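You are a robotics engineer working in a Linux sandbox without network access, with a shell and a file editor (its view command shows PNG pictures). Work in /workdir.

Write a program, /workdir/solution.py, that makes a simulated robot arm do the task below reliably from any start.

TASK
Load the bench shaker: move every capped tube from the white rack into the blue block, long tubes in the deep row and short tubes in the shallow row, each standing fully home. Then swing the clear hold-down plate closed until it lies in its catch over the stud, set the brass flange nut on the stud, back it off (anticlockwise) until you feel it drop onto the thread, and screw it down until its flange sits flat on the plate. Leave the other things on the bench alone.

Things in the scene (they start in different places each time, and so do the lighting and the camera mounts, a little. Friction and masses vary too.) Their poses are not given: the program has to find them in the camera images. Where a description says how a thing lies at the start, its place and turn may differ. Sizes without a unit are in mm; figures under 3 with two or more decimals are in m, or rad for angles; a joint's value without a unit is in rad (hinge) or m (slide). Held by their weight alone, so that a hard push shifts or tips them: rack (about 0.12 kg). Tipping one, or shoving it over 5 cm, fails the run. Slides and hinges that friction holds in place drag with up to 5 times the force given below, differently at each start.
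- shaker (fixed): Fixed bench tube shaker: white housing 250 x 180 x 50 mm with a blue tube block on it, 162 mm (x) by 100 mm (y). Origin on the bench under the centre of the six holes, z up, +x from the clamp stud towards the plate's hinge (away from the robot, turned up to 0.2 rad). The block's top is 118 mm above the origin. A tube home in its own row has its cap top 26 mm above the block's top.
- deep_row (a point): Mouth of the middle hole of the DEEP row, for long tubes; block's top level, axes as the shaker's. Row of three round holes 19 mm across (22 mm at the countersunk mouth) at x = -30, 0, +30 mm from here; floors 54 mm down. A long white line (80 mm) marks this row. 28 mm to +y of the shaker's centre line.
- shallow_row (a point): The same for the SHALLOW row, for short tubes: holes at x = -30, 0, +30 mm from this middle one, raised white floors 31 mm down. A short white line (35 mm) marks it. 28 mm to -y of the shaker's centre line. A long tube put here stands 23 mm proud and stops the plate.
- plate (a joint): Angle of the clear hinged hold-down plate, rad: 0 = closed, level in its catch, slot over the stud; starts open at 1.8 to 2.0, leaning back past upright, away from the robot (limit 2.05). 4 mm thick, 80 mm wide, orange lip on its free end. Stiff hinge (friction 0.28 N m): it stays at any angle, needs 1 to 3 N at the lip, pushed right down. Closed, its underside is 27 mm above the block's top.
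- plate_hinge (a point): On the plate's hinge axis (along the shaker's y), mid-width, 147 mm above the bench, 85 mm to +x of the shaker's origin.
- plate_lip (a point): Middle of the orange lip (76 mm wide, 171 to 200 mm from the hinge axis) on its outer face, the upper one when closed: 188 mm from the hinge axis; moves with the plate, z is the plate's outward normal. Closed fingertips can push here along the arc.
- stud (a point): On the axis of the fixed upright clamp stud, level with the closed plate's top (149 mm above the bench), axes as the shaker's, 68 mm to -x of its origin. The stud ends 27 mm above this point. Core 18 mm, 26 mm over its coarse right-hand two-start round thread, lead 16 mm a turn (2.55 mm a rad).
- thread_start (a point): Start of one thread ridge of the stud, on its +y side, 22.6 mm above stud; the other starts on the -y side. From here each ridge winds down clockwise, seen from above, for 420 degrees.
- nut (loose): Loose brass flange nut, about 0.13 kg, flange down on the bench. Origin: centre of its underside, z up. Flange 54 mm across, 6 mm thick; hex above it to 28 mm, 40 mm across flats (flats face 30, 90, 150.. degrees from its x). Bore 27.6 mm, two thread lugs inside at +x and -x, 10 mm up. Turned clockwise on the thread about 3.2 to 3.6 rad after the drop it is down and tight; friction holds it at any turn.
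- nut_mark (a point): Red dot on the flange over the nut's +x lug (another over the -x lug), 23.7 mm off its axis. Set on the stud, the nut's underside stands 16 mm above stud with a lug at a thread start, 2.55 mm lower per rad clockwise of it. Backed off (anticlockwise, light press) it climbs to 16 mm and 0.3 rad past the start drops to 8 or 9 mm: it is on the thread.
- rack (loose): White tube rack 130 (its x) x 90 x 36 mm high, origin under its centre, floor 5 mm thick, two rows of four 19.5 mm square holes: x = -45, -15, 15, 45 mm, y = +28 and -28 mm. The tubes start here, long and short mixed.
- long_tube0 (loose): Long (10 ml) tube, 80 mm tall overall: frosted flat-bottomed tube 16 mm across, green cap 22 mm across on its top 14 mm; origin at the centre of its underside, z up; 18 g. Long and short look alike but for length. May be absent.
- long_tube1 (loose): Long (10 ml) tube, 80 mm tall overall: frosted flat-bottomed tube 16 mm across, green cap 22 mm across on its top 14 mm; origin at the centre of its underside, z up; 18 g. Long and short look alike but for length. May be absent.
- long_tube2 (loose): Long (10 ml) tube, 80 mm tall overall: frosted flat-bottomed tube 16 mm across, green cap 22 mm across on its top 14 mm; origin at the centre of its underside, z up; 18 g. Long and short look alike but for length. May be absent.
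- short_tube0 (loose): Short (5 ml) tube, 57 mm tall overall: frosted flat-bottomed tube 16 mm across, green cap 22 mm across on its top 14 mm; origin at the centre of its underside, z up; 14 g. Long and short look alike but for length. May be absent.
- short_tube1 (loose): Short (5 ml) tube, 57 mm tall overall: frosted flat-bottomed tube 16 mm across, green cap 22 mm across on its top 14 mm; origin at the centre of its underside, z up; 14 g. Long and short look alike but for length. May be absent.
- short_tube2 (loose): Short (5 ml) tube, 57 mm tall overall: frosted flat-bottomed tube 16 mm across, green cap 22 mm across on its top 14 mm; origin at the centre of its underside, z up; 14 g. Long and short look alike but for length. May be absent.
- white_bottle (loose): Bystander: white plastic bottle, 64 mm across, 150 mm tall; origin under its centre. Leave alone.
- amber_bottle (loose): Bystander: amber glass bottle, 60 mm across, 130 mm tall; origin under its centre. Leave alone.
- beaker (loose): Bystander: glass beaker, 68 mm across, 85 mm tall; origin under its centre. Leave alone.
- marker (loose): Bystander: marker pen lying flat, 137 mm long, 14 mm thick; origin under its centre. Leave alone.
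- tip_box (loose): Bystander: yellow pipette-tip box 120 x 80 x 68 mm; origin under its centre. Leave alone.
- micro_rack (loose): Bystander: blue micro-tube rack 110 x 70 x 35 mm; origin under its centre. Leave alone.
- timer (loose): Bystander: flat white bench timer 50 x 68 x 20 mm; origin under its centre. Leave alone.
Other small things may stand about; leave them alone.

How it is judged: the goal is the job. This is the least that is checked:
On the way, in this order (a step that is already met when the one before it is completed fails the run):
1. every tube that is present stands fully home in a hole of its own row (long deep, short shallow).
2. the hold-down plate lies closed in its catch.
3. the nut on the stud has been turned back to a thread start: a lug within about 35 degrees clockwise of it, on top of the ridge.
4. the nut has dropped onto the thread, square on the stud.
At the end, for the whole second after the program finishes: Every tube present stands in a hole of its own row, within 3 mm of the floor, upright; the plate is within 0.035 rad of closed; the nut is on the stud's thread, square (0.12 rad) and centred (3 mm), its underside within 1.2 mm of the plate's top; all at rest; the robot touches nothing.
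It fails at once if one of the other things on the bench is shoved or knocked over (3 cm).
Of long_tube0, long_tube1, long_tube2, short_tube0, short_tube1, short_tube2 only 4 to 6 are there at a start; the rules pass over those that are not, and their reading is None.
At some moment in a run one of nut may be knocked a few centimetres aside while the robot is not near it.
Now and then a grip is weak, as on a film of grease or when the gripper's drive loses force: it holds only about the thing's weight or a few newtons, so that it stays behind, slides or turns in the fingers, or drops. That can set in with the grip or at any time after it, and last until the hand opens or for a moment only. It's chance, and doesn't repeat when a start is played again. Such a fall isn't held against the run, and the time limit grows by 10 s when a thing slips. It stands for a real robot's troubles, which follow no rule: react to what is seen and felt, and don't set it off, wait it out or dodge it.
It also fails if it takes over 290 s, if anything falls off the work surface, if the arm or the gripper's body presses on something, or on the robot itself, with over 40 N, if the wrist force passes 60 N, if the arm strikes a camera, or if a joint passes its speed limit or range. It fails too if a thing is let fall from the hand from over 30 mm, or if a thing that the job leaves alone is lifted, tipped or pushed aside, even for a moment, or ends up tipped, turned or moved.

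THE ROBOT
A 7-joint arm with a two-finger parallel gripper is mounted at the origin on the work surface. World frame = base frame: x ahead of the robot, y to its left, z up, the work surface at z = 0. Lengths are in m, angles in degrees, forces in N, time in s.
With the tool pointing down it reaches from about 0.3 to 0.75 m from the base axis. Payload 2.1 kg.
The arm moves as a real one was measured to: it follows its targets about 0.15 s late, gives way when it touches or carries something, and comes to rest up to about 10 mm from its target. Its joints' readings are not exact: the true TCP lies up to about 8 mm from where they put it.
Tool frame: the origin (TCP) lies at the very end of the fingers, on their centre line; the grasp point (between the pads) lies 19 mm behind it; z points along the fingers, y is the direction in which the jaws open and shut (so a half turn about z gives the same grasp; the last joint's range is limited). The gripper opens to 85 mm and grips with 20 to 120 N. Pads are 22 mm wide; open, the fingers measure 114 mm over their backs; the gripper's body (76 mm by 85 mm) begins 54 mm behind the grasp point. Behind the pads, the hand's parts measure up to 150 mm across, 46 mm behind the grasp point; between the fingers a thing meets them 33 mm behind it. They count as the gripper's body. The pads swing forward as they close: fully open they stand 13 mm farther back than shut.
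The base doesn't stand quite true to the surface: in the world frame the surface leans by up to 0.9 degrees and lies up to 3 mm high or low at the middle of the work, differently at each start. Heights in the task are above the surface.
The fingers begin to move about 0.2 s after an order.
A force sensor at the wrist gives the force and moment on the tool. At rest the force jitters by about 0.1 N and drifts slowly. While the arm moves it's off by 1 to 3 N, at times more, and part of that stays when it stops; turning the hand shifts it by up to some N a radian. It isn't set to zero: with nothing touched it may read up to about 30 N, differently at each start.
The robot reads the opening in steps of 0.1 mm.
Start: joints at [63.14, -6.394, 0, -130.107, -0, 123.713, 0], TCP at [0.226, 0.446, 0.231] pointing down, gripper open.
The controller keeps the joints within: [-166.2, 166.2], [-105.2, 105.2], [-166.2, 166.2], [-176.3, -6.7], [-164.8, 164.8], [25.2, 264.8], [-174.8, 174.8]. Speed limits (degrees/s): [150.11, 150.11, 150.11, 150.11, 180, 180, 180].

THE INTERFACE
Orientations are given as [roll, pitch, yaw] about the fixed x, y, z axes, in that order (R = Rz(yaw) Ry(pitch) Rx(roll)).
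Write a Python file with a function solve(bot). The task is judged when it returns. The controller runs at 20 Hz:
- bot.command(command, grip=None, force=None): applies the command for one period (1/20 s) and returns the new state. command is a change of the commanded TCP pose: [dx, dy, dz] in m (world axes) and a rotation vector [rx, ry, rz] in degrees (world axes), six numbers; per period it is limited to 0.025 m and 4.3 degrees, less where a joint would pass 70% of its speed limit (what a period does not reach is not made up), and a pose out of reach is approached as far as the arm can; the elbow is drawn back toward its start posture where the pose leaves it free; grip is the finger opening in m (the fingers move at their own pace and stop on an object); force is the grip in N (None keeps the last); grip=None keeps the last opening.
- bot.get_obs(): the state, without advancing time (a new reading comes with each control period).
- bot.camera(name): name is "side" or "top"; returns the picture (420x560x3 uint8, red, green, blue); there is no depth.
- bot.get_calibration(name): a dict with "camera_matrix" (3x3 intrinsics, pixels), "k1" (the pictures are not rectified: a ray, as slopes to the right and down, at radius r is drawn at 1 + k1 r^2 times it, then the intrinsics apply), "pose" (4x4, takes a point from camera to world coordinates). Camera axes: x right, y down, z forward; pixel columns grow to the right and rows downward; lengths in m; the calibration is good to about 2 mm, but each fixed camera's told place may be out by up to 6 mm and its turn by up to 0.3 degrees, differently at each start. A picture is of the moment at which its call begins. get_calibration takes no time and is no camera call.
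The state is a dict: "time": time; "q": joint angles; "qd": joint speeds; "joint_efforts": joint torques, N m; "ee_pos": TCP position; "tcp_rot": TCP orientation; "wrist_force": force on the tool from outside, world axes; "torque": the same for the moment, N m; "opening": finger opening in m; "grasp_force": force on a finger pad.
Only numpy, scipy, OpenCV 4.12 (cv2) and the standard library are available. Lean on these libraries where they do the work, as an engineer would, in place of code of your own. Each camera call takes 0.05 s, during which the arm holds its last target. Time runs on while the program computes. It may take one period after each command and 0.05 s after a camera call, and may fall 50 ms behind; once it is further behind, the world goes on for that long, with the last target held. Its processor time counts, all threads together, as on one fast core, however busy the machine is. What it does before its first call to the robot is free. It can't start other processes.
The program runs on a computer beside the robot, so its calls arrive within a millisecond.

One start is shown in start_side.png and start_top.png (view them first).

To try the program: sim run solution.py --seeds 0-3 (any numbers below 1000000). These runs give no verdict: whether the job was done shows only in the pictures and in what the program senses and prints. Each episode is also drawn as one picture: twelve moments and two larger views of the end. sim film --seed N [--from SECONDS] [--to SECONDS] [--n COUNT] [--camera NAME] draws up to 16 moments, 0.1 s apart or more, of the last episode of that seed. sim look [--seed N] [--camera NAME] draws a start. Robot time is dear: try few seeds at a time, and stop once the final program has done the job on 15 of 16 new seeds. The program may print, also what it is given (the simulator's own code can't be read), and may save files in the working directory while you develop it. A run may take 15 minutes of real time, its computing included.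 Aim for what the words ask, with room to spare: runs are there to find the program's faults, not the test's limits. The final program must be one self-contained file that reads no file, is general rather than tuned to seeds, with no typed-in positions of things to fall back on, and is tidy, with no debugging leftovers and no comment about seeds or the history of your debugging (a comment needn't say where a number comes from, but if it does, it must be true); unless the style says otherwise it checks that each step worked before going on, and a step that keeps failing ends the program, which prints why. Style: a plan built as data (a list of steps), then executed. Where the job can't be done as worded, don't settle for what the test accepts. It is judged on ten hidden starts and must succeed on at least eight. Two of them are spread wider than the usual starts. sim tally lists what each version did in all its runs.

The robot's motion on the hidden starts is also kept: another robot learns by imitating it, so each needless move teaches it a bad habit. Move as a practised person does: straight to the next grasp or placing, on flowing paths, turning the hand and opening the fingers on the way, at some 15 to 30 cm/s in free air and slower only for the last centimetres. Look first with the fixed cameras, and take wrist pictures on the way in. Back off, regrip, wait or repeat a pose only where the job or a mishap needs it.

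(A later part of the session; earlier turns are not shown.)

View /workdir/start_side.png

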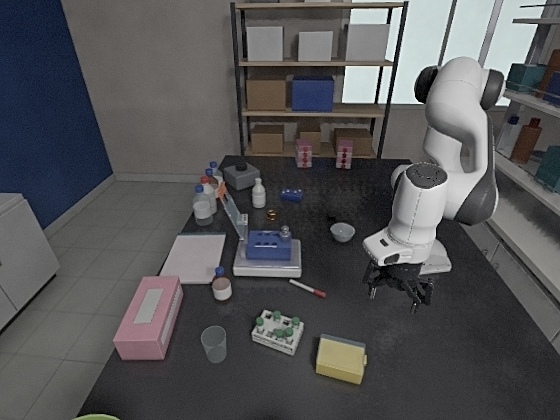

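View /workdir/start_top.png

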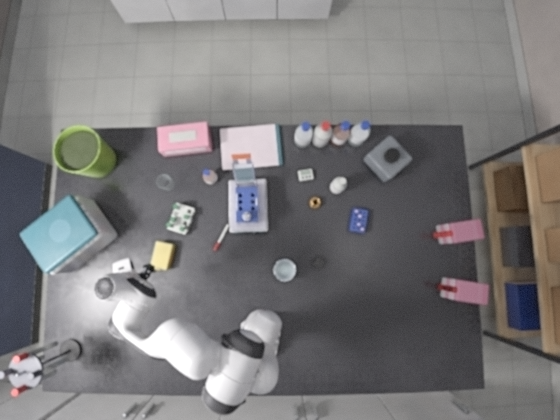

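```bash
cd /workdir; (cat solution.py; echo "TAG='hex'"; cat hook.py; cat <<'E'
def test(j):
    arm=j.arm; j.arm.travel([],lambda:np.array([.42,0,.25]),hand_down(0),[.28],[]); j.fetch_nut(); out=[('guess',round(j.nut_sighting.yaw/DEG),round(arm.now.opening*1e3,1))]
    for d in (0,12,-18,23,-27,30,0):
        arm.release(NUT_OPENING); c=at_z(arm.aim,NUT_TIPS)
        arm.travel([],lambda:c,hand_down(yaw_of(arm.rot)+d*DEG),[.05],[],turning=(0,1))
        o=arm.grasp(NUT_GRIP)
        for i in range(6): arm.step(arm.aim,arm.aim_rot,0.)
        out.append((d,round(o*1e3,1),round(arm.now.opening*1e3,1),round(arm.now.squeeze)))
    print(out)
make_plan=lambda j:[Step('t',[partial(test,j)],1)]
E
cat rec.py) > e6.py; sim run e6.py --seeds 2-5 | grep -E "seed.*ran|guess|t:|stop"
```

```text
seed 2: ran (19.01 s, 0.06 s of it while the program computed)
    [('guess', -20, 38.6), (0, 38.6, 38.6, 64), (12, 40.3, 40.3, 59), (-18, 38.8, 38.8, 62), (23, 41.6, 39.9, 6), (-27, 42.8, 42.8, 61), (30, 38.6, 38.6, 65), (0, 38.4, 38.4, 65)]
seed 3: ran (18.65 s, 0.05 s of it while the program computed)
    [('guess', -13, 39.0), (0, 39.2, 39.2, 59), (12, 41.6, 41.6, 61), (-18, 38.2, 38.2, 62), (23, 41.8, 41.8, 61), (-27, 38.2, 38.2, 62), (30, 42.0, 42.0, 61), (0, 42.2, 42.2, 61)]
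seed 4: ran (18.2 s, 0.05 s of it while the program computed)
    [('guess', 17, 39.2), (0, 39.2, 39.2, 60), (12, 42.0, 38.8, 53), (-18, 41.9, 41.9, 56), (23, 39.2, 39.2, 60), (-27, 42.8, 42.8, 61), (30, 39.9, 39.9, 62), (0, 39.9, 39.9, 59)]
seed 5: ran (18.9 s, 0.05 s of it while the program computed)
    [('guess', 2, 38.6), (0, 38.4, 38.4, 64), (12, 40.4, 40.4, 61), (-18, 38.8, 38.8, 63), (23, 41.8, 41.8, 61), (-27, 39.8, 39.8, 61), (30, 42.2, 42.2, 61), (0, 42.0, 42.0, 61)]
```

```bash
cd /workdir; cp solution.py sol_v1.py; python3 - <<'E'
s=open('solution.py').read()
def rep(a,b,n=1):
    global s
    assert a in s,a
    s=s.replace(a,b)
def cut(a,b,new=''):
    global s
    i=s.index(a); j=s.index(b,i) if b else len(s); s=s[:i]+new+s[j:]
rep("from collections import deque, namedtuple","from collections import Counter, deque, namedtuple")
rep("0.038, 40.0, 0.017","0.038, 40.0, 0.020")
rep("NUT_FLATS = 0.040\n","")
rep("RACK_FLOOR = 0.005","RACK_FLOOR, RACK_TOP = 0.005, 0.036")
rep("BLOCK_TOP = 0.118","DECK_TOP, BLOCK_TOP = 0.056, 0.118")
rep("THREAD_LEAD = 0.00255  # per radian","THREAD_LEAD = 0.00255  # per radian\nTHREAD_CREST = PLATE_TOP + 0.0157  # the nut's underside just before it drops")
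rep('''class Mishap(Exception):
    """A step did not work; it may be tried again."""
''','''class Mishap(Exception):
    """A step did not work; it may be tried again."""


class WeakGrip(Mishap):
    """The grip gave way while the thing could still be put back."""
''')
# survey
rep('''    FINGERS = slice(24, 27)
    SHAKER = slice(27, 30)
''','''    SHAKER = slice(24, 27)  # where it is felt to be, against where it is seen
''')
rep("[0.0025] * 7, 0.001, 0.0006, 0.0006, 0.0007, 0.0007, 0.0003]","[0.0025] * 7, 0.0008, 0.0012, 0.0005]")
rep("    SAG = np.array([1.1, 1.1, 1.8, 1.8, 1.1, 1.1, 1.1]) * 1e-4  # rad per N m, unseen by the readings\n","""    SAG = np.array([0.95, 0.95, 1.7, 1.7, 1.1, 1.1, 1.1]) * 1e-4  # rad per N m, unseen by the readings
    USUAL_OFFSET = np.array([0, 0, 0, 0, 0.009, -0.002, 0])  # of the joint readings
""")
rep("q = reading.q + errors[self.JOINTS] - self.SAG","q = reading.q + self.USUAL_OFFSET + errors[self.JOINTS] - self.SAG")
rep("tool[:3, :3] @ (errors[self.FINGERS] + (TOOL + 0.001) * UP)","(TOOL + 0.0018) * UP")
cut("    def follow_edge(","# ---------------------------------------------------------------- moving",'''    def follow_edge(self, name, image, reading, outline, inside, brighter, contrast):
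        """Learn from an outline on the wrist, which is brighter (+1) or darker (-1) outside than inside."""
        camera, frame = self.camera(name), self.wrist(reading)
        pixels = camera.project(carry(frame, outline))
        normals = brighter * outward_normals(pixels, camera.project(carry(frame, inside)))
        found = edge_shift(image, pixels, normals, contrast)
        if found is None:
            return False
        mark = outline.mean(0)
        seen = camera.project(carry(frame, mark)) + found[0]
        return self.learn(
            lambda errors: self.camera(name, errors).project(carry(self.wrist(reading, errors), mark)) - seen, found[1])

    def watch_wrist_cap(self, image, reading):
        """Top camera: the dark, sloping cap over the last joint."""
        a = np.arange(50, 311, 13) * DEG
        centre = np.array([-0.2, 1.5, -69.6]) * MM
        outline = centre + np.c_[32.3 * np.cos(a), 31.5 * np.sin(a), 10.2 * np.cos(a)] * MM
        self.follow_edge("top", image, reading, outline, centre, 1, 6)

    def watch_wrist_rim(self, image, reading):
        """Side camera: the white wrist's lower rim against the black gripper."""
        frame = self.wrist(reading)
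        view = frame[:3, :3].T @ (self.camera("side").pos - frame[:3, 3])
        a = np.arctan2(view[1], view[0]) + np.arange(-70, 71, 7) * DEG
        a = a[np.abs(wrap(a - reading.q[6] - np.pi / 4)) > 50 * DEG]  # clear of the wrist's handle
        if len(a) > 14:
            outline = np.c_[43.6 * np.cos(a), 43.6 * np.sin(a), np.full(len(a), 99.4)] * MM
            self.follow_edge("side", image, reading, outline, 0.0994 * UP, -1, 15)


''')
rep("# ---------------------------------------------------------------- calibration while working",'''def sample(image, camera, points):
    pixels = np.float32(camera.project(points))
    values = cv2.remap(np.float32(image), pixels.reshape(-1, pixels.shape[-2], 2), None, cv2.INTER_LINEAR)
    return values.reshape(pixels.shape[:-1])


def find_stray(cameras, before, after, length, support, known_caps):
    """Cap centre and axis (cap to bottom) of a tube that is in the pictures after but not in those before.

    support(points) gives the height of the known surface there; known_caps are centres of caps to pass over.
    """
    gains, bodies = [], []
    for camera, old, new in zip(cameras, before, after):
        gain = cv2.GaussianBlur(greenness(new) - np.maximum(greenness(old), 0), (0, 0), 0.8)
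        gain[new[..., 1] < new[..., 2] + 4] = 0
        for cap in known_caps:
            radius = 0.016 * camera.matrix[0, 0] / np.linalg.norm(cap - camera.pos)
            cv2.circle(gain, np.int32(np.round(camera.project(cap))), round(radius), 0, -1)
        gains.append(np.clip(gain, 0, 35))
        change = np.uint8(np.clip((new - old).mean(2) + 128, 0, 255))
        change = np.float32(change) - cv2.medianBlur(change, 17)
        bodies.append(np.clip(np.where(old.mean(2) < 130, change, np.abs(change)), -10, 45))

    side, top = cameras
    blobs = top.blobs(gains[1] > 8, 0.03)
    if not blobs:
        return None
    rays = np.array([[top.at_height(top.project(centre), z) for z in np.arange(0.008, 0.2, 0.002)]
                     for centre, _, _ in blobs])
    scores = sample(gains[0], side, rays) + sample(gains[1], top, rays)
    scores -= 20 * (rays[..., 2] - support(rays)) + 100 * (rays[..., 2] < support(rays) + 0.003)
    cap = rays.reshape(-1, 3)[scores.argmax()]
    if sample(gains[0], side, cap[None])[0] > 8:
        for _ in range(3):  # cross the rays through the middles of the green spots
            across, through = np.zeros((3, 3)), np.zeros(3)
            for camera, gain in zip(cameras, gains):
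                pixels = camera.project(cap) + np.mgrid[-7:8, -7:8].T
                weight = np.maximum(cv2.remap(gain, np.float32(pixels), None, cv2.INTER_LINEAR) - 6, 1e-6)
                ray = camera.at_height(np.tensordot(weight, pixels, 2) / weight.sum(), 0) - camera.pos
                blind = np.eye(3) - np.outer(ray, ray) / (ray @ ray)
                across, through = across + blind, through + blind @ camera.pos
            cap = np.linalg.solve(across, through)

    shaft = length - CAP_HEIGHT / 2
    tilts, yaws = np.meshgrid(np.arange(0, 121, 3) * DEG, np.arange(0, 360, 3) * DEG)
    axes = np.dstack([np.sin(tilts) * np.cos(yaws), np.sin(tilts) * np.sin(yaws), -np.cos(tilts)]).reshape(-1, 3)
    points = cap + axes[:, None] * np.linspace(0.013, shaft - 0.003, 10)[:, None]
    ends = cap + shaft * axes
    hover = ends[:, 2] - 0.008 * np.hypot(*axes.T[:2]) - support(ends)
    scores = sum(sample(body, camera, points).mean(1) for body, camera in zip(bodies, cameras))
    scores -= 60 * (points[..., 2] < support(points) + 0.002).mean(1) + np.minimum(400 * np.abs(hover), 8)
    axis = axes[scores.argmax()]

    if abs(cap[2] - support(cap) - CAP_WIDTH / 2) < 0.005 and abs(axis[2]) < 0.3:  # lying flat
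        cap = at_z(cap, support(cap) + CAP_WIDTH / 2)
        axis = at_z(axis / np.hypot(*axis[:2]), -0.003 / (length - CAP_HEIGHT))
    elif abs(cap[2] - support(cap) - shaft) < 0.005 and axis[2] < -0.9:  # standing
        cap, axis = at_z(cap, support(cap) + shaft), -UP
    return cap, axis / np.linalg.norm(axis)


def hand_points(opening):
    """Points on the outside of the fingers, the gripper and the wrist, in the tool frame."""
    inner, tip = opening / 2 / MM, -pad_setback(opening) / MM
    knuckle = 57 + 0.42 * inner
    half = [box((-11, 0, 11), (inner + 1, inner + 9), (tip, tip - 10)),
            box((-13, 13), (inner + 1, inner + 15), (tip - 22, tip - 38)),
            box((-19, 0, 19), (0.7 * knuckle, knuckle), (-60, -80, -100))]
    return np.vstack(half + [points * [1, -1, 1] for points in half] + [
        prism(0, 0, 43, (-73, -100, -135), 12), prism(0, 0, 52, (-180, -230, -290), 12), prism(60, 60, 28, [-190], 6)])


class Clutter:
    """Whatever stands on the bench: the space that looks filled from both cameras."""

    def __init__(self, survey, images):
        self.survey, self.images = survey, images

    @cached_property
    def masks(self):
        masks = []
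        for image in self.images:
            bench = cv2.medianBlur(np.uint8(image[::3, ::3]), 41)
            change = image - cv2.resize(bench, image.shape[1::-1])
            masks.append(np.float32((change.max(2) > 30) | (np.ptp(change, axis=2) > 18)))
        return masks + [np.float32(change.max(2) < -22)]

    def at(self, points):
        """For each point, from 0 (free) to 1 (filled)."""
        side, top = self.survey.camera("side"), self.survey.camera("top")
        bright = sample(self.masks[0], side, points) * sample(self.masks[1], top, points)
        dark = sample(self.masks[2], top, points)  # a low black thing, or just a shadow
        return np.maximum(bright * (points[..., 2] < 0.17), 0.1 * dark * (points[..., 2] < 0.025))


# ---------------------------------------------------------------- calibration while working''')
rep("from functools import partial","from functools import cached_property, partial")
# path / arm
rep('''        self.table = np.c_[points, acceleration, smooth(index) / (len(line) - 1), smooth(np.interp(
            self.ticks, times, run / run[-1]))]''','''        self.table = np.c_[points, acceleration, smooth(index) / (len(line) - 1)]''')
rep('''"""Position, acceleration, share of the line's points passed and share of its length run."""''','''"""Position, acceleration and the share of the line's points that has been passed."""''')
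rep("return row[:3], row[3:6], row[6], row[7]","return row[:3], row[3:6], row[6]")
rep('''        keep[-1] |= keep.sum() < 3\n''','')
cut("    TRIM_LIMIT =",None,open('/dev/stdin').read() if 0 else '@@REST@@')
open('head.py','w').write(s)
E
cat > rest.py <<'E'
    TRIM_LIMIT = np.repeat([0.05, 0.15], 3)
    TURN_SPEED = 75 * DEG
    FORCE_LIMIT = 30.0

    def __init__(self, bot, survey):
        self.bot, self.survey = bot, survey
        self.recent = deque(maxlen=8)
        self.read(bot.get_obs())
        self.sent, self.sent_rot = self.now.pos, self.now.rot
        self.trim, self.rubbing = np.zeros(6), np.zeros(7)
        self.zero_force = self.now.force
        self.hold = None  # the reading at which the thing now in the hand was gripped
        self.weakened = False  # whether that grip has given way since
        self.relax()

    def read(self, state):
        self.now = reading_of(state)
        frame = self.survey.hand(self.now)
        self.pos, self.rot = frame[:3, 3], frame[:3, :3]
        self.recent.append((self.now, self.pos))

    def relax(self):
        """Aim at where the hand is."""
        self.aim, self.aim_rot = self.pos.copy(), self.rot
        self.aims = deque([(self.now.time - PERIOD, self.aim, self.aim_rot)], maxlen=8)
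        self.error = np.zeros(6)

    def tare(self):
        self.zero_force = np.median([reading.force for reading, _ in self.recent][-5:], axis=0)

    @property
    def push(self):
        return self.now.force - self.zero_force

    @property
    def weak(self):
        return self.hold is not None and max(now.squeeze for now, _ in list(self.recent)[-2:]) < 0.72 * self.force

    def stalled(self):
        return abs(self.recent[-1][1][2] - self.recent[-6][1][2]) < 0.3 * MM

    def lead(self, twist, acceleration):
        """How far the target must run ahead to overcome friction, damping and inertia."""
        frames = joint_frames(self.now.q)
        tool, flange = jacobian(frames, TOOL), jacobian(frames, FLANGE)
        inverse = np.linalg.pinv(tool, 0.02)
        qd = inverse @ twist + self.now.qd - inverse @ tool @ self.now.qd
        qdd = inverse[:, :3] @ acceleration
        self.rubbing += 0.6 * (np.tanh(qd / 0.012) - self.rubbing)
        torque = self.FRICTION * self.rubbing + self.DAMPING * qd + self.MASS * flange[:3].T @ flange[:3] @ qdd
        torque[1] += self.UPPER_ARM_INERTIA * qdd[1]
        return tool @ np.linalg.solve(self.STIFFNESS + flange.T * self.FLANGE_STIFFNESS @ flange, torque)

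    def step(self, aim, rot, twist=np.zeros(6), trim=1.0, grip=None, acceleration=np.zeros(3), when=None):
        """One control period. trim weighs, axis by axis, how fast the following error is worked off."""
        self.aim, self.aim_rot = np.array(aim), rot
        self.aims.append((self.bot.get_obs()["time"] if when is None else when, self.aim, rot))
        self.trim = np.clip(self.trim + self.TRIM_GAIN * trim * self.error * PERIOD, -self.TRIM_LIMIT, self.TRIM_LIMIT)
        extra = self.trim + self.lead(twist, acceleration)
        true = self.survey.hand(self.now)
        level = self.survey.levelling(self.survey.errors)[:3, :3]
        move = self.aim + extra[:3] + self.now.pos - true[:3, 3] - self.sent
        turn = turn_between(self.sent_rot, level.T @ rot_vec(extra[3:]) @ rot)
        move *= min(1, 0.024 / (np.linalg.norm(move) + 1e-12))
        turn *= min(1, 4.25 * DEG / (np.linalg.norm(turn) + 1e-12))
        self.sent, self.sent_rot = self.sent + move, rot_vec(turn) @ self.sent_rot
        self.read(self.bot.command(np.r_[move, turn / DEG], grip=grip, force=self.force))

        times, aims, rots = zip(*self.aims)
        gaps = np.c_[np.array(aims) - self.pos, Rotation.from_matrix(np.array(rots) @ self.rot.T).as_rotvec()]
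        self.error = np.array([np.interp(self.now.time - self.LAG, times, gap) for gap in gaps.T])
        self.weakened |= self.weak
        if np.linalg.norm(self.push) > self.FORCE_LIMIT and self.push @ move <= 0:
            self.relax()
            raise Mishap("the hand met something hard")
        if self.hold and self.now.opening < self.hold.opening - 0.008:
            self.hold = None
            raise Mishap("it slipped out of the fingers")

    def picture(self, name):
        reading = reading_of(self.bot.get_obs())
        return np.float32(self.bot.camera(name)), reading

    def follow(self, path, rot_at, shift=None, looks=(), grips=(), watch=None):
        """Run along a path.

        rot_at(time, passed) gives the orientation, shift() the latest correction of the path's end, and watch()
        is called each period. looks are (time, camera, use) and grips (time, opening); negative times count
        back from the end.
        """
        looks, grips = (sorted(((t % path.duration, *rest) for t, *rest in cues if -t < path.duration),
                               key=lambda cue: cue[0]) for cues in (looks, grips))
        start = self.bot.get_obs()["time"] - PERIOD
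        time, point, offset = 0.0, path.at(0)[0], np.zeros(3)
        try:
            while time < path.duration:
                last_time, last_point, clock = time, point, self.bot.get_obs()["time"]
                time = min(clock - start, time + 2 * PERIOD)
                start = clock - time
                look = looks.pop(0) if looks and looks[0][0] <= time else None
                grip = grips.pop(0)[1] if grips and grips[0][0] <= time else None
                if look:
                    time += PERIOD / 2  # this target also serves while the picture is taken
                point, acceleration, passed = path.at(time)
                if shift:
                    offset += np.clip(shift() * smoothstep(time / path.duration / 0.6) - offset, -0.004, 0.004)
                rot = rot_at(time, passed)
                twist = np.r_[point - last_point, turn_between(self.aim_rot, rot)] / max(time - last_time, PERIOD)
                self.step(point + offset, rot, twist, 1.0, grip, acceleration, start + time)
                if watch:
                    watch()
                if look:
                    look[2](*self.picture(look[1]))
        except Mishap:
            if np.linalg.norm(self.push) < self.FORCE_LIMIT:
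                self.brake(twist)
            raise

    def brake(self, twist):
        steps = int(np.linalg.norm(twist[:3]) / 0.06)
        with suppress(Mishap):
            for share in np.linspace(1, 0, steps + 2)[1:-1]:
                self.step(self.aim + share * twist[:3] * PERIOD, self.aim_rot, share * twist * [1, 1, 1, 0, 0, 0],
                          acceleration=-twist[:3] / (steps + 1) / PERIOD)

    def travel(self, vias, goal, rot, speeds, radii=(), end_speed=0.0, turning=(0.0, 0.8), **cues):
        """Flow past the vias to the goal, turning to rot during the given share of the time.

        The goal is a point, or a function giving its latest estimate. Each leg has a speed and each via a radius.
        """
        latest = goal if callable(goal) else lambda: goal
        first, start_rot = latest(), self.aim_rot
        turn = turn_between(start_rot, rot)
        turn_time = 1.4 * np.linalg.norm(turn * [1.5, 1.5, 1]) / self.TURN_SPEED / (turning[1] - turning[0])
        path = Path(*rounded([self.aim, *vias, first], speeds, radii), end_speed, turn_time)

        def rot_at(time, _):
            return rot_vec(turn * smoothstep((time / path.duration - turning[0]) / np.ptp(turning))) @ start_rot

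        self.follow(path, rot_at, lambda: latest() - first, **cues)

    def work_fingers(self, opening, done, look=None):
        """Hold still and move the fingers until done(reading)."""
        for tick in range(20):
            self.step(self.aim, self.aim_rot, trim=0.0, grip=opening)
            if look and tick == 0:
                look[1](*self.picture(look[0]))
            if done(self.now):
                return

    def grasp(self, widths):
        """Close on a thing whose width lies between the two widths."""
        self.work_fingers(0.0, lambda now: now.opening < widths[0] or (
            now.squeeze > 0.8 * self.force and abs(now.opening - self.recent[-2][0].opening) < 0.3 * MM))
        if not widths[0] < self.now.opening < widths[1]:
            raise Mishap(f"the fingers closed to {self.now.opening / MM:.0f} mm")
        self.hold, self.weakened = self.now, False
        self.relax()

    def release(self, opening, look=None):
        self.hold = None
        self.work_fingers(opening, lambda now: now.opening > opening - 0.006, look)

    def sink(self, speeds, guided_below=-np.inf, arrived=lambda: True, press=7.0):
        """Lower the hand until it rests on something, and say whether it does.

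        speeds is a table of (height, speed) whose lowest row ends the search. Below guided_below the hand
        gives way sideways. It stops at the first touch where arrived(), and elsewhere once pressing does not help.
        """
        heights, rates = np.array(sorted(speeds)).T
        for _ in range(160):
            push = self.push
            if push[2] > 0.45 * press and (arrived() or push[2] > 0.75 * press and self.stalled()):
                return True
            if self.pos[2] < heights[0]:
                break
            rate = np.interp(self.aim[2], heights, rates)
            if push[2] > 2.5:
                rate = min(rate, 3 * MM * (press - push[2]))
            guided = self.pos[2] < guided_below
            sideways = guided * 3 * MM * (push - np.clip(push, -0.8, 0.8)) * [1, 1, 0]
            self.step(self.aim + (sideways - rate * UP) * PERIOD, self.aim_rot, np.r_[-rate * UP, 0, 0, 0],
                      np.array([1 - guided / 2, 1 - guided / 2, 0, 1, 1, 1]))
        return False

    def wiggle(self):
        """Circle once under a light press, so that a thing caught on a chamfer slides in. Says whether it did."""
        centre, height = self.aim, self.pos[2]
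        for phase in np.linspace(0, 1, 20):
            if self.push[2] < 2.5 or self.pos[2] < height - 0.0015:
                self.aim = at_z(self.pos, self.aim[2])
                return True
            radius = 0.005 * min(1, 5 * phase, 5 * (1 - phase))
            self.step(centre + radius * rot_z(3 * np.pi * phase)[:, 1], self.aim_rot, trim=0.0)
        return False


# ---------------------------------------------------------------- the job

# Where to try next when a way in is missed: two rings round the expected place.
SEARCH = [radius * rot_z(angle * DEG)[:, 0] for radius in (0.003, 0.0058)
          for angle in (270, 90, 0, 180, 45, 225, 135, 315)]


class Job:
    """What is known of the scene, and the actions that the plan is made of."""

    def __init__(self, bot):
        self.survey = Survey(bot)
        self.arm = Arm(bot, self.survey)
        self.first_images = self.clutter = None
        self.shaker_sightings = self.rack_sighting = self.nut_sighting = None
        self.racked = {}  # length of the tube in each filled hole of the rack
        self.seated = set()  # holes of the block whose tube is home
        self.lost = None  # length of a tube that is in neither
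        self.plate = None  # hinge angle as last seen
        self.held = None  # function giving the underside of the thing in the hand, in the tool frame
        self.plate_closed = self.nut_on_stud = self.nut_tight = self.finished = False

    # -- looking

    def shaker(self, errors=None):
        return np.mean([self.survey.locate(sighting, errors) for sighting in self.shaker_sightings], axis=0)

    def on_shaker(self, point, errors=None):
        felt = (self.survey.errors if errors is None else errors)[Survey.SHAKER]
        return place(self.shaker(errors), point) + felt

    def support(self, points):
        """Height of the bench, the rack or the shaker under each point."""
        shaker, rack = self.shaker(), self.survey.locate(self.rack_sighting)
        surfaces = [(rack, (-65, 65), 45, RACK_TOP), (shaker, (-135, 115), 90, DECK_TOP),
                    (shaker, (-92, 70), 50, BLOCK_TOP)]
        if self.plate_closed:
            surfaces.append((shaker, (-115, 85), 40, PLATE_TOP))
        height = np.zeros(np.shape(points)[:-1])
        for pose, (back, front), half_width, top in surfaces:
            x, y, _ = np.moveaxis((points - at_z(pose, 0)) @ rot_z(pose[2]), -1, 0) / MM
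            height = np.where((back < x) & (x < front) & (np.abs(y) < half_width), top, height)
        return height

    def look_around(self):
        survey = self.survey
        side_image, _ = self.arm.picture("side")
        top_image, reading = self.arm.picture("top")
        side, top = survey.camera("side"), survey.camera("top")

        from_top = fit_shaker(top, top_image, rough_shaker(top, top_image))
        from_side = fit_shaker(side, side_image, from_top)
        self.shaker_sightings = [survey.sighting(side, from_side, BLOCK_TOP), survey.sighting(top, from_top, BLOCK_TOP)]
        survey.same_thing(*self.shaker_sightings, (0.001, 0.0014))
        side, top = survey.camera("side"), survey.camera("top")

        rack = fit_rack(side, side_image, rough_rack(side, side_image, top, top_image), {})
        self.racked = tubes_in_rack(side, side_image, rack)
        if not self.racked or max(Counter(self.racked.values()).values()) > 3:
            raise Mishap("cannot make out the tubes in the rack")
        rack = fit_rack(side, side_image, rack, self.racked)
        self.rack_sighting = survey.sighting(side, fit_caps(side, side_image, rack, self.racked), 0.065)
        from_top = survey.sighting(top, fit_caps(top, top_image, rack, self.racked), 0.065)
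        survey.same_thing(self.rack_sighting, from_top, (0.0014, 0.002))

        self.see_nut(top_image, reading)
        if self.nut_sighting:
            survey.same_thing(self.see_nut_turn(side_image, reading), self.nut_sighting, (0.002, 0.003))
        self.see_plate(top_image, reading)
        survey.watch_wrist_cap(top_image, reading)
        self.first_images = [side_image, top_image]
        self.clutter = Clutter(survey, self.first_images)

    def see_rack(self, image, _):
        side = self.survey.camera("side")
        rack = fit_rack(side, image, self.survey.locate(self.rack_sighting), self.racked)
        self.racked = tubes_in_rack(side, image, rack)
        if self.racked:
            rack = fit_caps(side, image, rack, self.racked)
        self.rack_sighting = self.survey.sighting(side, rack, 0.065)

    def caps_in_block(self, image):
        """Holes of the block in which the side camera sees a cap at the height of a tube that is home."""
        options = [(hole, top) for holes in BLOCK_HOLES.values() for hole in holes
                   for top in (SEATED_TOP - 0.013, SEATED_TOP, SEATED_TOP + 0.012, SEATED_TOP + LONG - SHORT)]
        found = caps_seen(self.survey.camera("side"), image, self.shaker(), options)
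        return {hole for hole, top in found.items() if top == SEATED_TOP}

    def check_block(self, image, _):
        missing = self.seated - self.caps_in_block(image)
        if missing:
            self.seated -= missing
            self.lost = LONG if missing & set(BLOCK_HOLES[LONG]) else SHORT
            raise Mishap("a tube is not seen to be home")

    def see_plate(self, image, _):
        self.plate = plate_angle(self.survey.camera("top"), image, self.shaker())

    def see_nut(self, image, reading):
        """Look for the nut from above, and keep the earlier sighting unless it has moved."""
        top, known = self.survey.camera("top"), self.nut_sighting
        pose = rough_nut(top, image)
        if pose is None:
            return
        wrist = top.project(carry(self.survey.wrist(reading), np.outer([-0.07, 0.1, TOOL], UP)))
        if np.linalg.norm(wrist - top.project(at_z(pose, 0.015)), axis=1).min() < 28:
            return
        sighting = self.survey.sighting(top, fit_nut(top, image, at_z(pose, known.yaw if known else 0))[0], 0.015)
        if known is None or np.linalg.norm(sighting.pixel - known.pixel) > 0.5:
            for height in (PLATE_TOP, DECK_TOP):  # it may have fallen on the shaker
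                if self.support(top.at_height(sighting.pixel, height)) == height:
                    sighting = sighting._replace(height=height + 0.015)
                    break
            self.nut_sighting = sighting

    def see_nut_turn(self, image, _):
        """How the hexagon is turned shows from the side only. Returns the nut as seen from there."""
        known = self.nut_sighting
        if known is None:
            return None
        side, base = self.survey.camera("side"), known.height - 0.015
        side.pos = side.pos - base * UP
        pose = fit_nut(side, image, self.survey.locate(known))[0]
        yaws = np.arange(6) * 10 * DEG
        misfits = np.array([fit_nut(side, image, at_z(pose, yaw), rounds=2)[1] for yaw in yaws])
        self.nut_sighting = known._replace(yaw=np.angle(-misfits @ np.exp(6j * yaws)) / 6)
        return self.survey.sighting(side, pose, 0.015)._replace(height=known.height)

    def stand_back(self):
        """Take the hand out of both cameras' way, and return their pictures."""
        arm = self.arm
        heading = np.arctan2(arm.aim[1], arm.aim[0])
        lookout = rot_z(np.clip(heading, 0.1, 0.8)) @ [0.31, 0, 0.29]
        if np.linalg.norm(arm.aim - lookout) > 0.01:
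            arm.travel([at_z(arm.aim, max(arm.aim[2], 0.24))], lookout, hand_down(np.clip(yaw_of(arm.aim_rot), -1, 1)),
                       [0.2, 0.28], [0.05], turning=(0.3, 1.0))
        for _ in range(4):
            arm.step(arm.aim, arm.aim_rot)
        arm.tare()
        return [arm.picture(name)[0] for name in ("side", "top")]

    def crowding(self, tips, rots, opening, ignore=None):
        """For each pose of the hand, how much of it would be in or very near something, or out of easy reach.

        ignore is the place of a thing that is about to be gripped and so does not count.
        """
        tips, rots = np.array(tips), np.array(rots)
        points = tips[:, None] + hand_points(opening) @ rots.transpose(0, 2, 1)
        floor = self.support(points)
        filled = np.maximum(points[..., 2] < floor + 0.001, self.clutter.at(points) * (floor == 0))
        if ignore is not None:
            filled *= np.linalg.norm(points - ignore, axis=2) > 0.036

        rack = self.survey.locate(self.rack_sighting)
        posts = [(place(rack, np.r_[hole, 0] * MM + (RACK_FLOOR + length) * UP), 0.014)
                 for hole, length in self.racked.items()]
        posts += [(self.on_shaker(np.r_[hole, 0] * MM + SEATED_TOP * UP), 0.014) for hole in self.seated]
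        posts += [(self.on_shaker(STUD + STUD_HEIGHT * UP), 0.022)]
        posts += [(self.on_shaker(HINGE + [out, across, up]), 0.025) for across in (-0.04, 0, 0.04)
                  for out, up in ((0, 0.01), (0.03, 0.2))[:1 if self.plate_closed else 2]]
        for top, radius in posts:
            filled += (np.linalg.norm((points - top)[..., :2], axis=2) < radius) & (points[..., 2] < top[2] + 0.003)

        fingers = rots[:, :, 2]
        outward = tips * [1, 1, 0] + np.sum(tips * [1, 1, 0] * fingers, axis=1, keepdims=True) * -fingers
        wrists = tips - TOOL * fingers - LINKS[6][0] * outward / np.linalg.norm(outward, axis=1, keepdims=True)
        stretch = np.linalg.norm(wrists - LINKS[0][1] * UP, axis=1)
        return filled.sum(1) + 10 * ((stretch > 0.69) | (np.hypot(*wrists.T[:2]) < 0.24))

    # -- holding

    def take_hold(self, locate, widths):
        """Close on the thing whose underside is at locate(errors), and note how it sits in the hand."""
        self.arm.grasp(widths)
        reading = self.arm.now

        def underside(errors=None):
            return carry(np.linalg.inv(self.survey.hand(reading, errors)), locate(errors)) * [1, 0, 1]

        self.held = underside

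    def held_at(self, errors=None):
        return carry(self.survey.hand(self.arm.now, errors), self.held(errors))

    def upright_rot(self, yaw):
        """The hand's orientation, turned to yaw, in which the thing that it took upright is upright."""
        return hand_down(yaw, np.arcsin(self.survey.hand(self.arm.hold)[2, 0]))

    def put_back_if_weak(self, below):
        if self.arm.weak and self.held_at()[2] < below:
            raise WeakGrip("the grip is weak")

    def put_back(self, opening):
        """Lower the thing to where it was gripped, and let go."""
        arm = self.arm
        taken = self.survey.hand(arm.hold)
        if arm.aim[2] > taken[2, 3] + 0.02:
            arm.travel([at_z(taken[:3, 3], arm.aim[2])], taken[:3, 3] + 0.016 * UP, taken[:3, :3], [0.2, 0.15], [0.03],
                       end_speed=0.04)
        arm.sink([(taken[2, 3] + 0.001, 0.04)])
        arm.relax()
        arm.release(opening)

    def feel_for_seat(self, target, speeds, mouth, inside, floor):
        """Lower the held thing over target(), searching round it until its underside gets below inside.

        Heights are those of its underside. Says whether it was felt to come to rest.
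        """
        arm, rot = self.arm, self.arm.aim_rot
        above = -(rot @ self.held())
        speeds = [(height + above[2], speed) for height, speed in speeds]
        for offset in SEARCH:
            arm.tare()
            for first_touch in (True, False):
                touched = arm.sink(speeds, mouth + above[2] + 0.001, lambda: self.held_at()[2] < floor)
                if self.held_at()[2] < inside:
                    return touched
                if not (first_touch and offset is SEARCH[0] and arm.wiggle()):
                    break
            clear = max(mouth, self.held_at()[2]) + 0.004
            arm.relax()
            arm.travel([at_z(arm.aim, clear + above[2])], at_z(target() + offset, clear) + above, rot,
                       [0.05, 0.05], [0.003])
        raise Mishap("cannot find the way in")

    # -- tubes

    def count_home(self, length):
        return len(self.seated & set(BLOCK_HOLES[length]))

    def by_block(self, height):
        """Vias that take the hand off the block, clear of the stud and the open plate."""
        x, y, _ = rot_z(self.shaker()[2]).T @ (self.arm.aim - at_z(self.shaker(), 0))
        if abs(y) > 0.06 or abs(x) > 0.06:
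            return []
        return [at_z(self.arm.aim, height), self.on_shaker([x, 0.10, height - 0.005])]

    def fetch_tube(self, length):
        arm, survey = self.arm, self.survey
        arm.force = TUBE_GRIP
        holes = [hole for hole in self.racked if self.racked[hole] == length]
        if self.lost or not holes:
            return self.fetch_stray(length)

        def underside(errors=None):
            return place(survey.locate(self.rack_sighting, errors), np.r_[holes[0], 0] * MM + RACK_FLOOR * UP)

        def goal():
            return underside() + (length - TUBE_BITE) * UP

        rot = hand_down(self.rack_sighting.yaw)
        if np.linalg.norm((arm.aim - goal())[:2]) < 0.008:  # still over it from the last try
            arm.release(TUBE_OPENING)
            arm.travel([], goal, rot, [0.08])
        else:
            off = self.by_block(max(SEATED_TOP + 0.035, arm.aim[2]))
            looks = [(t, "top", survey.watch_wrist_cap) for t in (-1.3, -0.85)]
            looks += [(t, "side", survey.watch_wrist_rim) for t in (-1.1, -0.6)]
            arm.travel(off + [at_z(goal(), RACK_FLOOR + length + 0.065)], goal, rot,
                       [0.2, 0.28][:len(off)] + [0.28, 0.12], [0.028, 0.05][:len(off)] + [0.05],
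                       turning=(0.2 if off else 0.0, 0.85), looks=looks, grips=[(0, TUBE_OPENING), (-0.08, 0.0)])
        try:
            self.take_hold(underside, (0.017, 0.026))
        except Mishap:
            self.lost = length
            raise

    def seat_tube(self, length):
        arm, survey = self.arm, self.survey
        hole = next(hole for hole in BLOCK_HOLES[length] if hole not in self.seated)
        floor, rot, origin = SEATED_TOP - length, self.upright_rot(self.shaker()[2]), self.held_at()

        def seat(errors=None):
            return self.on_shaker(np.r_[hole, 0] * MM + floor * UP, errors)

        def goal():
            return at_z(seat(), BLOCK_TOP + 0.010) - rot @ self.held()

        high = max(goal()[2] + 0.05, arm.aim[2] + 0.05)
        vias = [at_z(arm.aim, high - 0.012), self.on_shaker([hole[0] * MM, 0.10, high]), at_z(goal(), high)]
        looks = [(-1.0, "side", survey.watch_wrist_rim), (-0.8, "top", survey.watch_wrist_cap),
                 (-0.6, "side", survey.watch_wrist_rim)]
        was_lost, self.lost = self.lost, length
        try:
            arm.travel(vias, goal, rot, [0.25, 0.28, 0.25, 0.09], [0.06, 0.06, 0.032], end_speed=0.035,
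                       turning=(0.25, 0.85), looks=looks, watch=partial(self.put_back_if_weak, origin[2] + 0.018))
        except WeakGrip:
            self.lost = was_lost
            raise

        # A tube that has slid in the fingers hangs lower, and meets the floor by up to TUBE_BITE early.
        speeds = [(BLOCK_TOP - 0.004, 0.035), (BLOCK_TOP - 0.012, 0.07), (floor + 0.017, 0.07),
                  (floor + 0.007, 0.025), (floor - 0.004, 0.025)]
        touched = self.feel_for_seat(seat, speeds, BLOCK_TOP, floor + TUBE_BITE + 0.002, floor + 0.004)
        if touched and not arm.weakened:
            survey.learn(lambda errors: self.held_at(errors) - seat(errors), np.diag([0.0016, 0.0016, 0.0007]) ** 2)
        arm.relax()
        if not touched:  # the fingers slid down it: take a fresh grip and press it home
            arm.release(TUBE_OPENING)
            arm.travel([], at_z(arm.aim, SEATED_TOP - TUBE_BITE + 0.004), rot, [0.05])
            self.take_hold(seat, (0.017, 0.026))
            arm.sink([(SEATED_TOP - TUBE_BITE - 0.002, 0.02)])
            arm.relax()
        self.seated.add(hole)
        self.lost = None
        arm.release(TUBE_OPENING, look=("side", self.see_rack))

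    def let_go_of_tube(self):
        """After a mishap, get the hand empty."""
        arm = self.arm
        if arm.hold is None:
            if self.lost and self.held and self.held_at()[2] < RACK_TOP and self.support(arm.pos) == RACK_TOP:
                self.lost = None  # it never left its hole
        elif self.lost is None or self.held_at()[2] < RACK_TOP:
            with suppress(Mishap):
                self.put_back(TUBE_OPENING)
        else:
            self.set_aside(self.lost, self.held() - self.lost * UP + CAP_HEIGHT / 2 * UP, 0.0)
        self.held = None

    # -- a tube that has fallen

    def fetch_stray(self, length):
        """Find a tube that got away, stand it up if need be, and take it from above."""
        arm = self.arm
        self.lost = length
        for _ in range(4):
            images = self.stand_back()
            self.see_rack(images[0], None)
            found = self.caps_in_block(images[0]) & set(BLOCK_HOLES[length]) - self.seated
            if found:
                self.seated |= found
                self.lost = None
                raise Mishap("it is home after all")
            rack = self.survey.locate(self.rack_sighting)
            known = [place(rack, np.r_[hole, 0] * MM + (RACK_FLOOR + size - CAP_HEIGHT / 2) * UP)
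                     for hole, size in self.racked.items()]
            known += [self.on_shaker(np.r_[hole, 0] * MM + (SEATED_TOP - CAP_HEIGHT / 2) * UP) for hole in self.seated]
            stray = find_stray([self.survey.camera(name) for name in ("side", "top")], self.first_images, images,
                               length, self.support, known)
            if stray is None:
                if length not in self.racked.values():
                    raise Mishap("cannot see the tube")
                self.lost = None
                return self.fetch_tube(length)
            cap, axis = stray
            slant = self.grip_stray(cap, axis, length)
            if abs(slant) < 8 * DEG and axis[2] < -0.99:
                return None
            self.set_aside(length, carry(np.linalg.inv(self.survey.hand(arm.now)), cap) * [1, 0, 1], slant)
        raise Mishap("the tube will not stand")

    def grip_stray(self, cap, axis, length):
        """Grip it by the cap, the fingers as near to its axis as there is room for. Returns their angle to it."""
        arm = self.arm
        tilt, heading = np.arccos(-axis[2]), np.arctan2(cap[1], cap[0])
        if tilt < 8 * DEG:
            ways = [(yaw, 0.0, 0.0, 0.3 * abs(yaw - self.shaker()[2])) for yaw in self.shaker()[2] + np.arange(-6, 7) * 15 * DEG]
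        else:
            yaw = heading + wrap(np.arctan2(axis[1], axis[0]) - heading, np.pi)
            sign = np.sign(axis @ rot_z(yaw)[:, 0])
            ways = [(yaw, sign * lean, sign * (tilt - lean), 0.5 * (tilt - lean > 52 * DEG) + 0.1 * abs(lean - tilt / 2))
                    for lean in np.arange(0, 46, 7.5) * DEG if tilt - lean < 100 * DEG]
        options = []
        for (yaw, lean, slant, dislike), depth, opening in product(ways, (0.012, 0.008, 0.004), (0.042, 0.032)):
            rot = hand_down(yaw, lean)
            tips = cap + depth * rot[:, 2] + 0.003 * abs(np.sin(2 * slant)) * axis
            if tilt > 60 * DEG:
                tips[2] = max(tips[2], cap[2] - CAP_WIDTH / 2 + 0.003 + PAD_HALF_WIDTH * abs(np.sin(lean)))
            cost = self.crowding([tips], [rot], opening)[0] + dislike - 10 * (depth + opening)
            options.append((cost, tips, rot, slant, opening))
        cost, tips, rot, slant, opening = min(options, key=lambda option: option[0])
        if cost > 6:
            raise Mishap("no room to grip the tube")
        near = tips - 0.05 * rot[:, 2]
        arm.travel([at_z(near, max(near[2] + 0.06, 0.22)), near], tips, rot, [0.25, 0.18, 0.05], [0.05, 0.02],
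                   turning=(0.0, 0.6), grips=[(0, opening)])
        self.take_hold(lambda errors=None: cap + (length - CAP_HEIGHT / 2) * axis, (0.013, 0.028))
        return slant

    def set_aside(self, length, cap, slant):
        """Put the held tube on a free spot of the bench: upright if the grip allows, else lying.

        cap is its cap's centre in the tool frame and slant the angle from the fingers to its axis.
        """
        arm = self.arm
        upright = abs(slant) < 56 * DEG
        lean = -slant if upright else np.sign(slant) * 87 * DEG - slant
        height = length - CAP_HEIGHT / 2 if upright else CAP_WIDTH / 2
        spots = [np.array([x, y, height]) for x in np.arange(0.38, 0.63, 0.04) for y in np.arange(0.04, 0.5, 0.04)]
        yaws = np.arctan2(arm.pos[1], arm.pos[0]) + np.arange(-90, 91, 45) * DEG
        spots, yaws = (np.array(column) for column in zip(*product(spots, yaws)))
        rots = np.array([hand_down(yaw, lean) for yaw in yaws])
        tips = spots - rots @ cap
        cost = self.crowding(tips, rots, 0.06) + np.linalg.norm(tips - arm.pos, axis=1)
        cost += 0.2 * np.abs(wrap(yaws - yaw_of(arm.rot)))
        if not upright:  # leave room for the slanting grip that comes next
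            cost += self.crowding(spots + 0.004 * UP, [hand_down(yaw, np.sign(slant) * 45 * DEG) for yaw in yaws], 0.06)
        around = spots[:, None] * [1, 1, 0] + np.vstack([prism(0, 0, radius, [8], 12) for radius in (12, 35, 60, 80)])
        cost += 0.3 * np.maximum(self.support(around) > 0, self.clutter.at(around)).sum(1)
        goal, rot = tips[cost.argmin()], rots[cost.argmin()]

        high = max(arm.aim[2] + 0.03, 0.15 + (0.11 if self.support(arm.aim) > RACK_TOP else 0))
        arm.travel([at_z(arm.aim, high), at_z(goal, high)], goal + 0.014 * UP, rot, [0.15, 0.2, 0.12], [0.03, 0.03],
                   end_speed=0.02, turning=(0.25, 0.8))
        arm.tare()
        arm.sink([(goal[2] - 0.005, 0.015)], press=4.5)
        arm.relax()
        arm.release(0.05)
        arm.travel([], arm.aim - 0.05 * rot[:, 2], rot, [0.12])

    # -- plate

    @staticmethod
    def fingertips_on_plate(angle, lean):
        """Where the TCP is, in the shaker's axes, when the shut fingers bear on the lip."""
        if angle > np.pi / 2 - lean:  # the fingers' side hooks the edge
            corner = plate_point(angle, PLATE_LENGTH, 0.002) + 0.016 * np.array([np.sin(lean), 0, -np.cos(lean)])
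        else:  # the fingers' end presses on the face
            corner = plate_point(angle, PLATE_LENGTH - np.interp(angle, [0.1, 0.9], [-0.002, 0.016]), 0.002)
        return corner + PAD_HALF_WIDTH * np.array([np.cos(lean), 0, np.sin(lean)])

    def close_plate(self):
        arm = self.arm
        if self.plate is None:
            raise Mishap("cannot see the plate's lip")
        yaw, start = self.shaker()[2], max(self.plate + 0.06, 0.4)
        reach = np.linalg.norm(self.on_shaker(self.fingertips_on_plate(start, 0))[:2])
        most_lean = np.interp(reach, [0.66, 0.82, 0.9], [0, 28 * DEG, 40 * DEG])
        angles = np.linspace(start, 0.06, 120)
        leans = most_lean * smoothstep((angles - 0.3) / (start - 0.3))
        arc = self.on_shaker([self.fingertips_on_plate(*pair) for pair in zip(angles, leans)])

        edge = self.on_shaker(plate_point(self.plate, PLATE_LENGTH))
        over = max(edge[2], arc[0, 2]) + 0.03
        vias = [at_z(arm.aim, max(arm.aim[2], BLOCK_TOP + 0.08)), at_z(edge - 0.055 * rot_z(yaw)[:, 0], over),
                at_z(arc[0] + 0.004 * rot_z(yaw)[:, 0], over)]
        looks = [(-1.1, "side", self.check_block), (-0.8, "top", self.see_nut), (-0.5, "side", self.see_nut_turn)]
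        arm.travel(vias, arc[0], hand_down(yaw, most_lean), [0.22, 0.26, 0.2, 0.12], [0.04, 0.045, 0.025],
                   turning=(0.25, 0.9), looks=looks, grips=[(0.7, 0.0)])

        arm.tare()
        limits = np.minimum(np.interp(angles, [0.06, 0.4], [0.05, 0.18]), np.interp(start - angles, [0.08, 0.25], [0.06, 0.18]))
        arm.follow(Path(arc, limits, end_speed=0.03),
                   lambda _, passed: hand_down(yaw, np.interp(passed, np.linspace(0, 1, len(leans)), leans)))
        while not (arm.push[2] > 12 and arm.stalled()) and arm.aim[2] > PLATE_TOP - 0.025:
            rate = np.clip(3 * MM * (17 - arm.push[2]), 0.002, 0.03)
            arm.step(arm.aim - rate * PERIOD * UP, arm.aim_rot, np.r_[-rate * UP, 0, 0, 0], np.array([1, 1, 0, 1, 1, 1]))
        gap = arm.pos[2] - PLATE_TOP
        arm.relax()
        if not -0.004 < gap < 0.005:
            raise Mishap(f"the lip stopped {gap / MM:.0f} mm above its closed height")
        self.plate_closed = True

    def look_at_plate(self):
        if self.lost is None:
            self.see_plate(self.stand_back()[1], None)

    # -- nut

    def nut_underside(self, errors=None):
        return at_z(self.survey.locate(self.nut_sighting, errors), self.nut_sighting.height - 0.015)

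    def fetch_nut(self):
        arm, survey = self.arm, self.survey
        arm.force = NUT_GRIP

        def goal():
            return self.nut_underside() + NUT_TIPS * UP

        if self.nut_sighting and np.linalg.norm((arm.aim - goal())[:2]) < 0.008:  # still over it from the last try
            arm.release(NUT_OPENING)
            arm.travel([], goal, hand_down(yaw_of(arm.aim_rot)), [0.08])
        else:
            self.see_nut(*arm.picture("top"))
            if self.nut_sighting is None:
                raise Mishap("cannot see the nut")
            yaws = wrap(self.nut_sighting.yaw, np.pi / 3) + np.arange(-2, 2) * np.pi / 3
            rots = [hand_down(yaw) for yaw in yaws]
            cost = sum(self.crowding([goal()] * len(rots), rots, opening, goal()) for opening in (NUT_OPENING, 0.075))
            rot = rots[np.argmin(cost + 0.6 * np.abs(yaws - self.shaker()[2]))]
            high = max(arm.aim[2], 0.215, goal()[2] + 0.06)
            looks = [(t, "top", self.see_nut) for t in (0.6, 1.0)]
            looks += [(t, "top", survey.watch_wrist_cap) for t in (-1.2, -0.9, -0.6)]
            arm.travel([at_z(arm.aim, high), at_z(goal(), high - 0.015), goal() + 0.03 * UP], goal, rot,
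                       [0.2, 0.28, 0.22, 0.07], [0.03, 0.06, 0.02], turning=(0.1, 0.65), looks=looks,
                       grips=[(0.5, NUT_OPENING)])
        self.take_hold(self.nut_underside, (0.036, 0.049))
        for turn in (18 * DEG, -36 * DEG):
            if arm.now.opening > 0.0408:  # on the corners, not the flats
                arm.release(NUT_OPENING)
                arm.travel([], goal, hand_down(yaw_of(arm.rot) + turn), [0.05], turning=(0, 1))
                self.take_hold(self.nut_underside, (0.036, 0.049))

    def set_nut(self):
        arm, survey = self.arm, self.survey
        rot, origin = self.upright_rot(self.shaker()[2] - 10 * DEG), self.held_at()
        top = PLATE_TOP + STUD_HEIGHT

        def goal():
            return at_z(self.on_shaker(STUD), top + 0.008) - rot @ self.held()

        def watch():  # a weak grip will not do while the bench is still the nearer place
            if np.linalg.norm((arm.pos - origin)[:2]) < 0.04:
                self.put_back_if_weak(np.inf)

        high = goal()[2] + 0.036
        looks = [(-0.8, "top", survey.watch_wrist_cap), (-0.55, "side", survey.watch_wrist_rim)]
        arm.travel([at_z(arm.aim, high), at_z(goal(), high)], goal, rot, [0.25, 0.25, 0.08], [0.05, 0.026],
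                   end_speed=0.025, turning=(0.3, 0.85), looks=looks, watch=watch)
        self.feel_for_seat(partial(self.on_shaker, STUD), [(PLATE_TOP + 0.005, 0.025)], top,
                           THREAD_CREST + 0.004, THREAD_CREST + 0.002)
        self.nut_on_stud = True

    def find_nut_again(self):
        """After a mishap, get the hand empty and see where the nut is."""
        arm = self.arm
        if arm.hold:
            with suppress(Mishap):
                self.put_back(NUT_OPENING)
                return
        if self.held and self.held_at()[2] < self.nut_underside()[2] + 0.03:
            self.held = None  # it stayed where it was
            return
        self.held = self.nut_sighting = None
        side_image, top_image = self.stand_back()
        self.see_nut(top_image, arm.now)
        if self.nut_sighting and self.nut_sighting.height > PLATE_TOP:
            seen = self.survey.camera("top").at_height(self.nut_sighting.pixel, THREAD_CREST + 0.012)
            self.nut_on_stud = np.linalg.norm((seen - self.on_shaker(STUD))[:2]) < 0.006
        self.see_nut_turn(side_image, arm.now)

    def regrip_nut(self, turn, height):
        """Open, turn the hand and close again on the nut, whose underside is at about this height on the stud."""
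        arm = self.arm
        centre = at_z(self.on_shaker(STUD), height)
        goal, rot = centre + NUT_TIPS * UP, hand_down(yaw_of(arm.rot) + turn)
        arm.relax()
        arm.release(NUT_OPENING)
        far = np.linalg.norm((goal - arm.aim)[:2]) > 0.008
        arm.travel([at_z(goal, 0.24)] * far, goal, rot, [0.25] * far + [0.07], [0.04], turning=(0, 1))
        self.take_hold(lambda errors=None: centre, (0.036, 0.049))

    def wrist_room(self, direction):
        """How far the hand can still turn; anticlockwise (+1) runs the last joint down."""
        lagging = direction * wrap(yaw_of(self.arm.aim_rot) - yaw_of(self.arm.rot))
        return 172 * DEG + direction * self.arm.now.q[6] - lagging

    def twist_nut(self, rate, press, falling=False):
        """One period of turning the nut about the stud, riding its thread with a light press."""
        arm, turn = self.arm, rot_z(rate * PERIOD)
        axis = arm.aim + arm.aim_rot @ self.held()
        rise = -0.022 if falling else THREAD_LEAD * rate
        climb = rise + (not falling) * np.clip(3 * MM * (arm.push[2] - press), -0.02, 0.02)
        arm.step(axis + turn @ (arm.aim - axis) + climb * PERIOD * UP, turn @ arm.aim_rot,
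                 np.array([0, 0, rise, 0, 0, rate]), np.array([0, 0, 0, 0.5, 0.5, 0]))

    def back_off_nut(self):
        """Turn anticlockwise until the nut, having climbed the ridge, drops off its end."""
        arm = self.arm
        crest, turned, rate = -np.inf, 0.0, 0.0
        while turned < 2.5 * np.pi:
            cramped = self.wrist_room(1) < 2 * DEG
            if cramped or arm.weakened or arm.hold is None:
                sure = arm.hold and not arm.weakened
                self.regrip_nut(-60 * DEG * cramped, self.held_at()[2] if sure else THREAD_CREST - 0.003)
                crest, rate = crest if sure else -np.inf, 0.0
            height = self.held_at()[2]
            crest = max(crest, height) if rate > 0.5 else crest
            falling = arm.push[2] < 2
            if crest - height > 0.0045 and not falling:
                underside = self.held() + (crest - THREAD_CREST) * UP
                self.held = lambda errors=None: underside
                return
            wanted = (not falling) * min(60 * DEG, 5 * self.wrist_room(1))
            rate += np.clip(wanted - rate, -0.25, 0.25)
            self.twist_nut(rate, 6.0, falling)
            turned += rate * PERIOD
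        raise Mishap("the nut does not drop onto the thread")

    def screw_down_nut(self):
        """Turn clockwise until the flange is down on the plate and the nut is felt to tighten."""
        arm = self.arm
        start = self.held_at()[2]
        down = (start - PLATE_TOP) / THREAD_LEAD  # the turn that brings the flange to the plate
        turned, rate, torques = 0.0, 0.0, deque(maxlen=16)
        while turned < down + 2.2:
            cramped = self.wrist_room(-1) < 2 * DEG
            if cramped or arm.weakened:
                turn = cramped * (60 if turned > down else 120) * DEG
                self.regrip_nut(turn, max(PLATE_TOP, start - THREAD_LEAD * turned))
                rate = 0.0
                torques.clear()
            torques.append(arm.now.torque[2])
            if torques[-1] - min(torques) > (0.25 if turned > down - 0.5 else 0.6):
                break
            wanted = min(np.interp(turned - down, [0.3, 0.8], [Arm.TURN_SPEED, 40 * DEG]), 5 * self.wrist_room(-1))
            rate += np.clip(wanted - rate, -0.5, 0.25)
            self.twist_nut(-rate, 4.0)
            turned += rate * PERIOD
        else:
            raise Mishap("the nut does not tighten")
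        gap = self.held_at()[2] - PLATE_TOP
        if gap > 0.003 or turned < down - 0.5:
            raise Mishap(f"the nut binds {gap / MM:.1f} mm above the plate")
        self.nut_tight = True

    def withdraw(self):
        arm = self.arm
        arm.relax()
        arm.release(NUT_OPENING)
        arm.travel([], arm.aim + 0.07 * UP, arm.aim_rot, [0.2])
        self.finished = True


# ---------------------------------------------------------------- the plan

# A step's actions are run in turn; after a mishap, recover() makes ready for the next try.
Step = namedtuple("Step", "name actions done recover tries", defaults=(lambda: None, 4))


def make_plan(job):
    tubes = Counter(job.racked.values())
    plan = [Step(f"move {kind} tube {number}", [partial(job.fetch_tube, length), partial(job.seat_tube, length)],
                 lambda length=length, number=number: job.count_home(length) >= number, job.let_go_of_tube, 6)
            for length, kind in ((LONG, "long"), (SHORT, "short")) for number in range(1, tubes[length] + 1)]
    return plan + [
        Step("close the plate", [job.close_plate], lambda: job.plate_closed, job.look_at_plate),
        Step("set the nut on the stud", [job.fetch_nut, job.set_nut], lambda: job.nut_on_stud, job.find_nut_again, 6),
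        Step("screw the nut down", [job.back_off_nut, job.screw_down_nut], lambda: job.nut_tight, tries=3),
        Step("withdraw", [job.withdraw], lambda: job.finished)]


def execute(plan):
    """Always work on the first step that is not done. Says whether all got done."""
    tries = Counter()
    while step := next((step for step in plan if not step.done()), None):
        if tries[step.name] == step.tries:
            print(f"Giving up: could not {step.name} in {step.tries} tries.")
            return False
        tries[step.name] += 1
        try:
            for action in step.actions:
                action()
        except Mishap as mishap:
            print(f"{step.name}: {mishap}")
            try:
                step.recover()
            except Mishap as further:
                print(f"{step.name}, recovering: {further}")
    return True


def solve(bot):
    job = Job(bot)
    look = Step("find the things", [job.look_around], lambda: job.clutter is not None)
    if execute([look]) and execute(make_plan(job)):
        print("The shaker is loaded and clamped.")
E
python3 - <<'E'
s=open('/workdir/head.py').read().replace('@@REST@@',open('/workdir/rest.py').read())
s=s.replace("from functools import cached_property, partial","from contextlib import suppress\nfrom functools import cached_property, partial\nfrom itertools import product")
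s=s.replace("        self.hold = None  # the reading","        self.force = TUBE_GRIP\n        self.hold = None  # the reading")
open('/workdir/solution.py','w').write(s)
h=open('/workdir/hook.py').read().replace('see_nut_from_side','see_nut_turn').replace('j.tubes','j.racked').replace("'look_around'):","'look_around','put_back','set_aside','grip_stray','stand_back','check_block'):")
h+='''
_wrap(Arm,'wiggle',lambda A,r,a:r)
_fs=find_stray
def find_stray(*a):
    r=_fs(*a); print('  stray',r and (_r(r[0]),np.round(r[1],2).tolist())); return r
_mi=Mishap.__init__
def _m(self,*a): _mi(self,*a); REC.N.append(('MISHAP',0,REC.b.get_obs()['time'],0,a)); print('  t=%.2f'%REC.b.get_obs()['time'],end=' ')
Mishap.__init__=_m
'''
open('/workdir/hook.py','w').write(h)
E
sed -i 's/j.tubes/j.racked/' fake.py; python3 fake.py; python3 - <<'E'
from fake import *
from v import *
o=[]
for k in (0,1,5,6):
    j=S.Job(B(load(k))); j.look_around(); t=time.time(); m=j.clutter.masks; print(time.time()-t)
    o.append(np.hstack([np.dstack([m[0]]*3)[120:420,100:450],np.dstack([m[1],m[1],np.maximum(m[1],m[2])])[90:390,100:450]])*255)
save('d/a0.png',np.vstack([np.hstack(o[:2]),np.hstack(o[2:])]).astype('u1'))
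E
```

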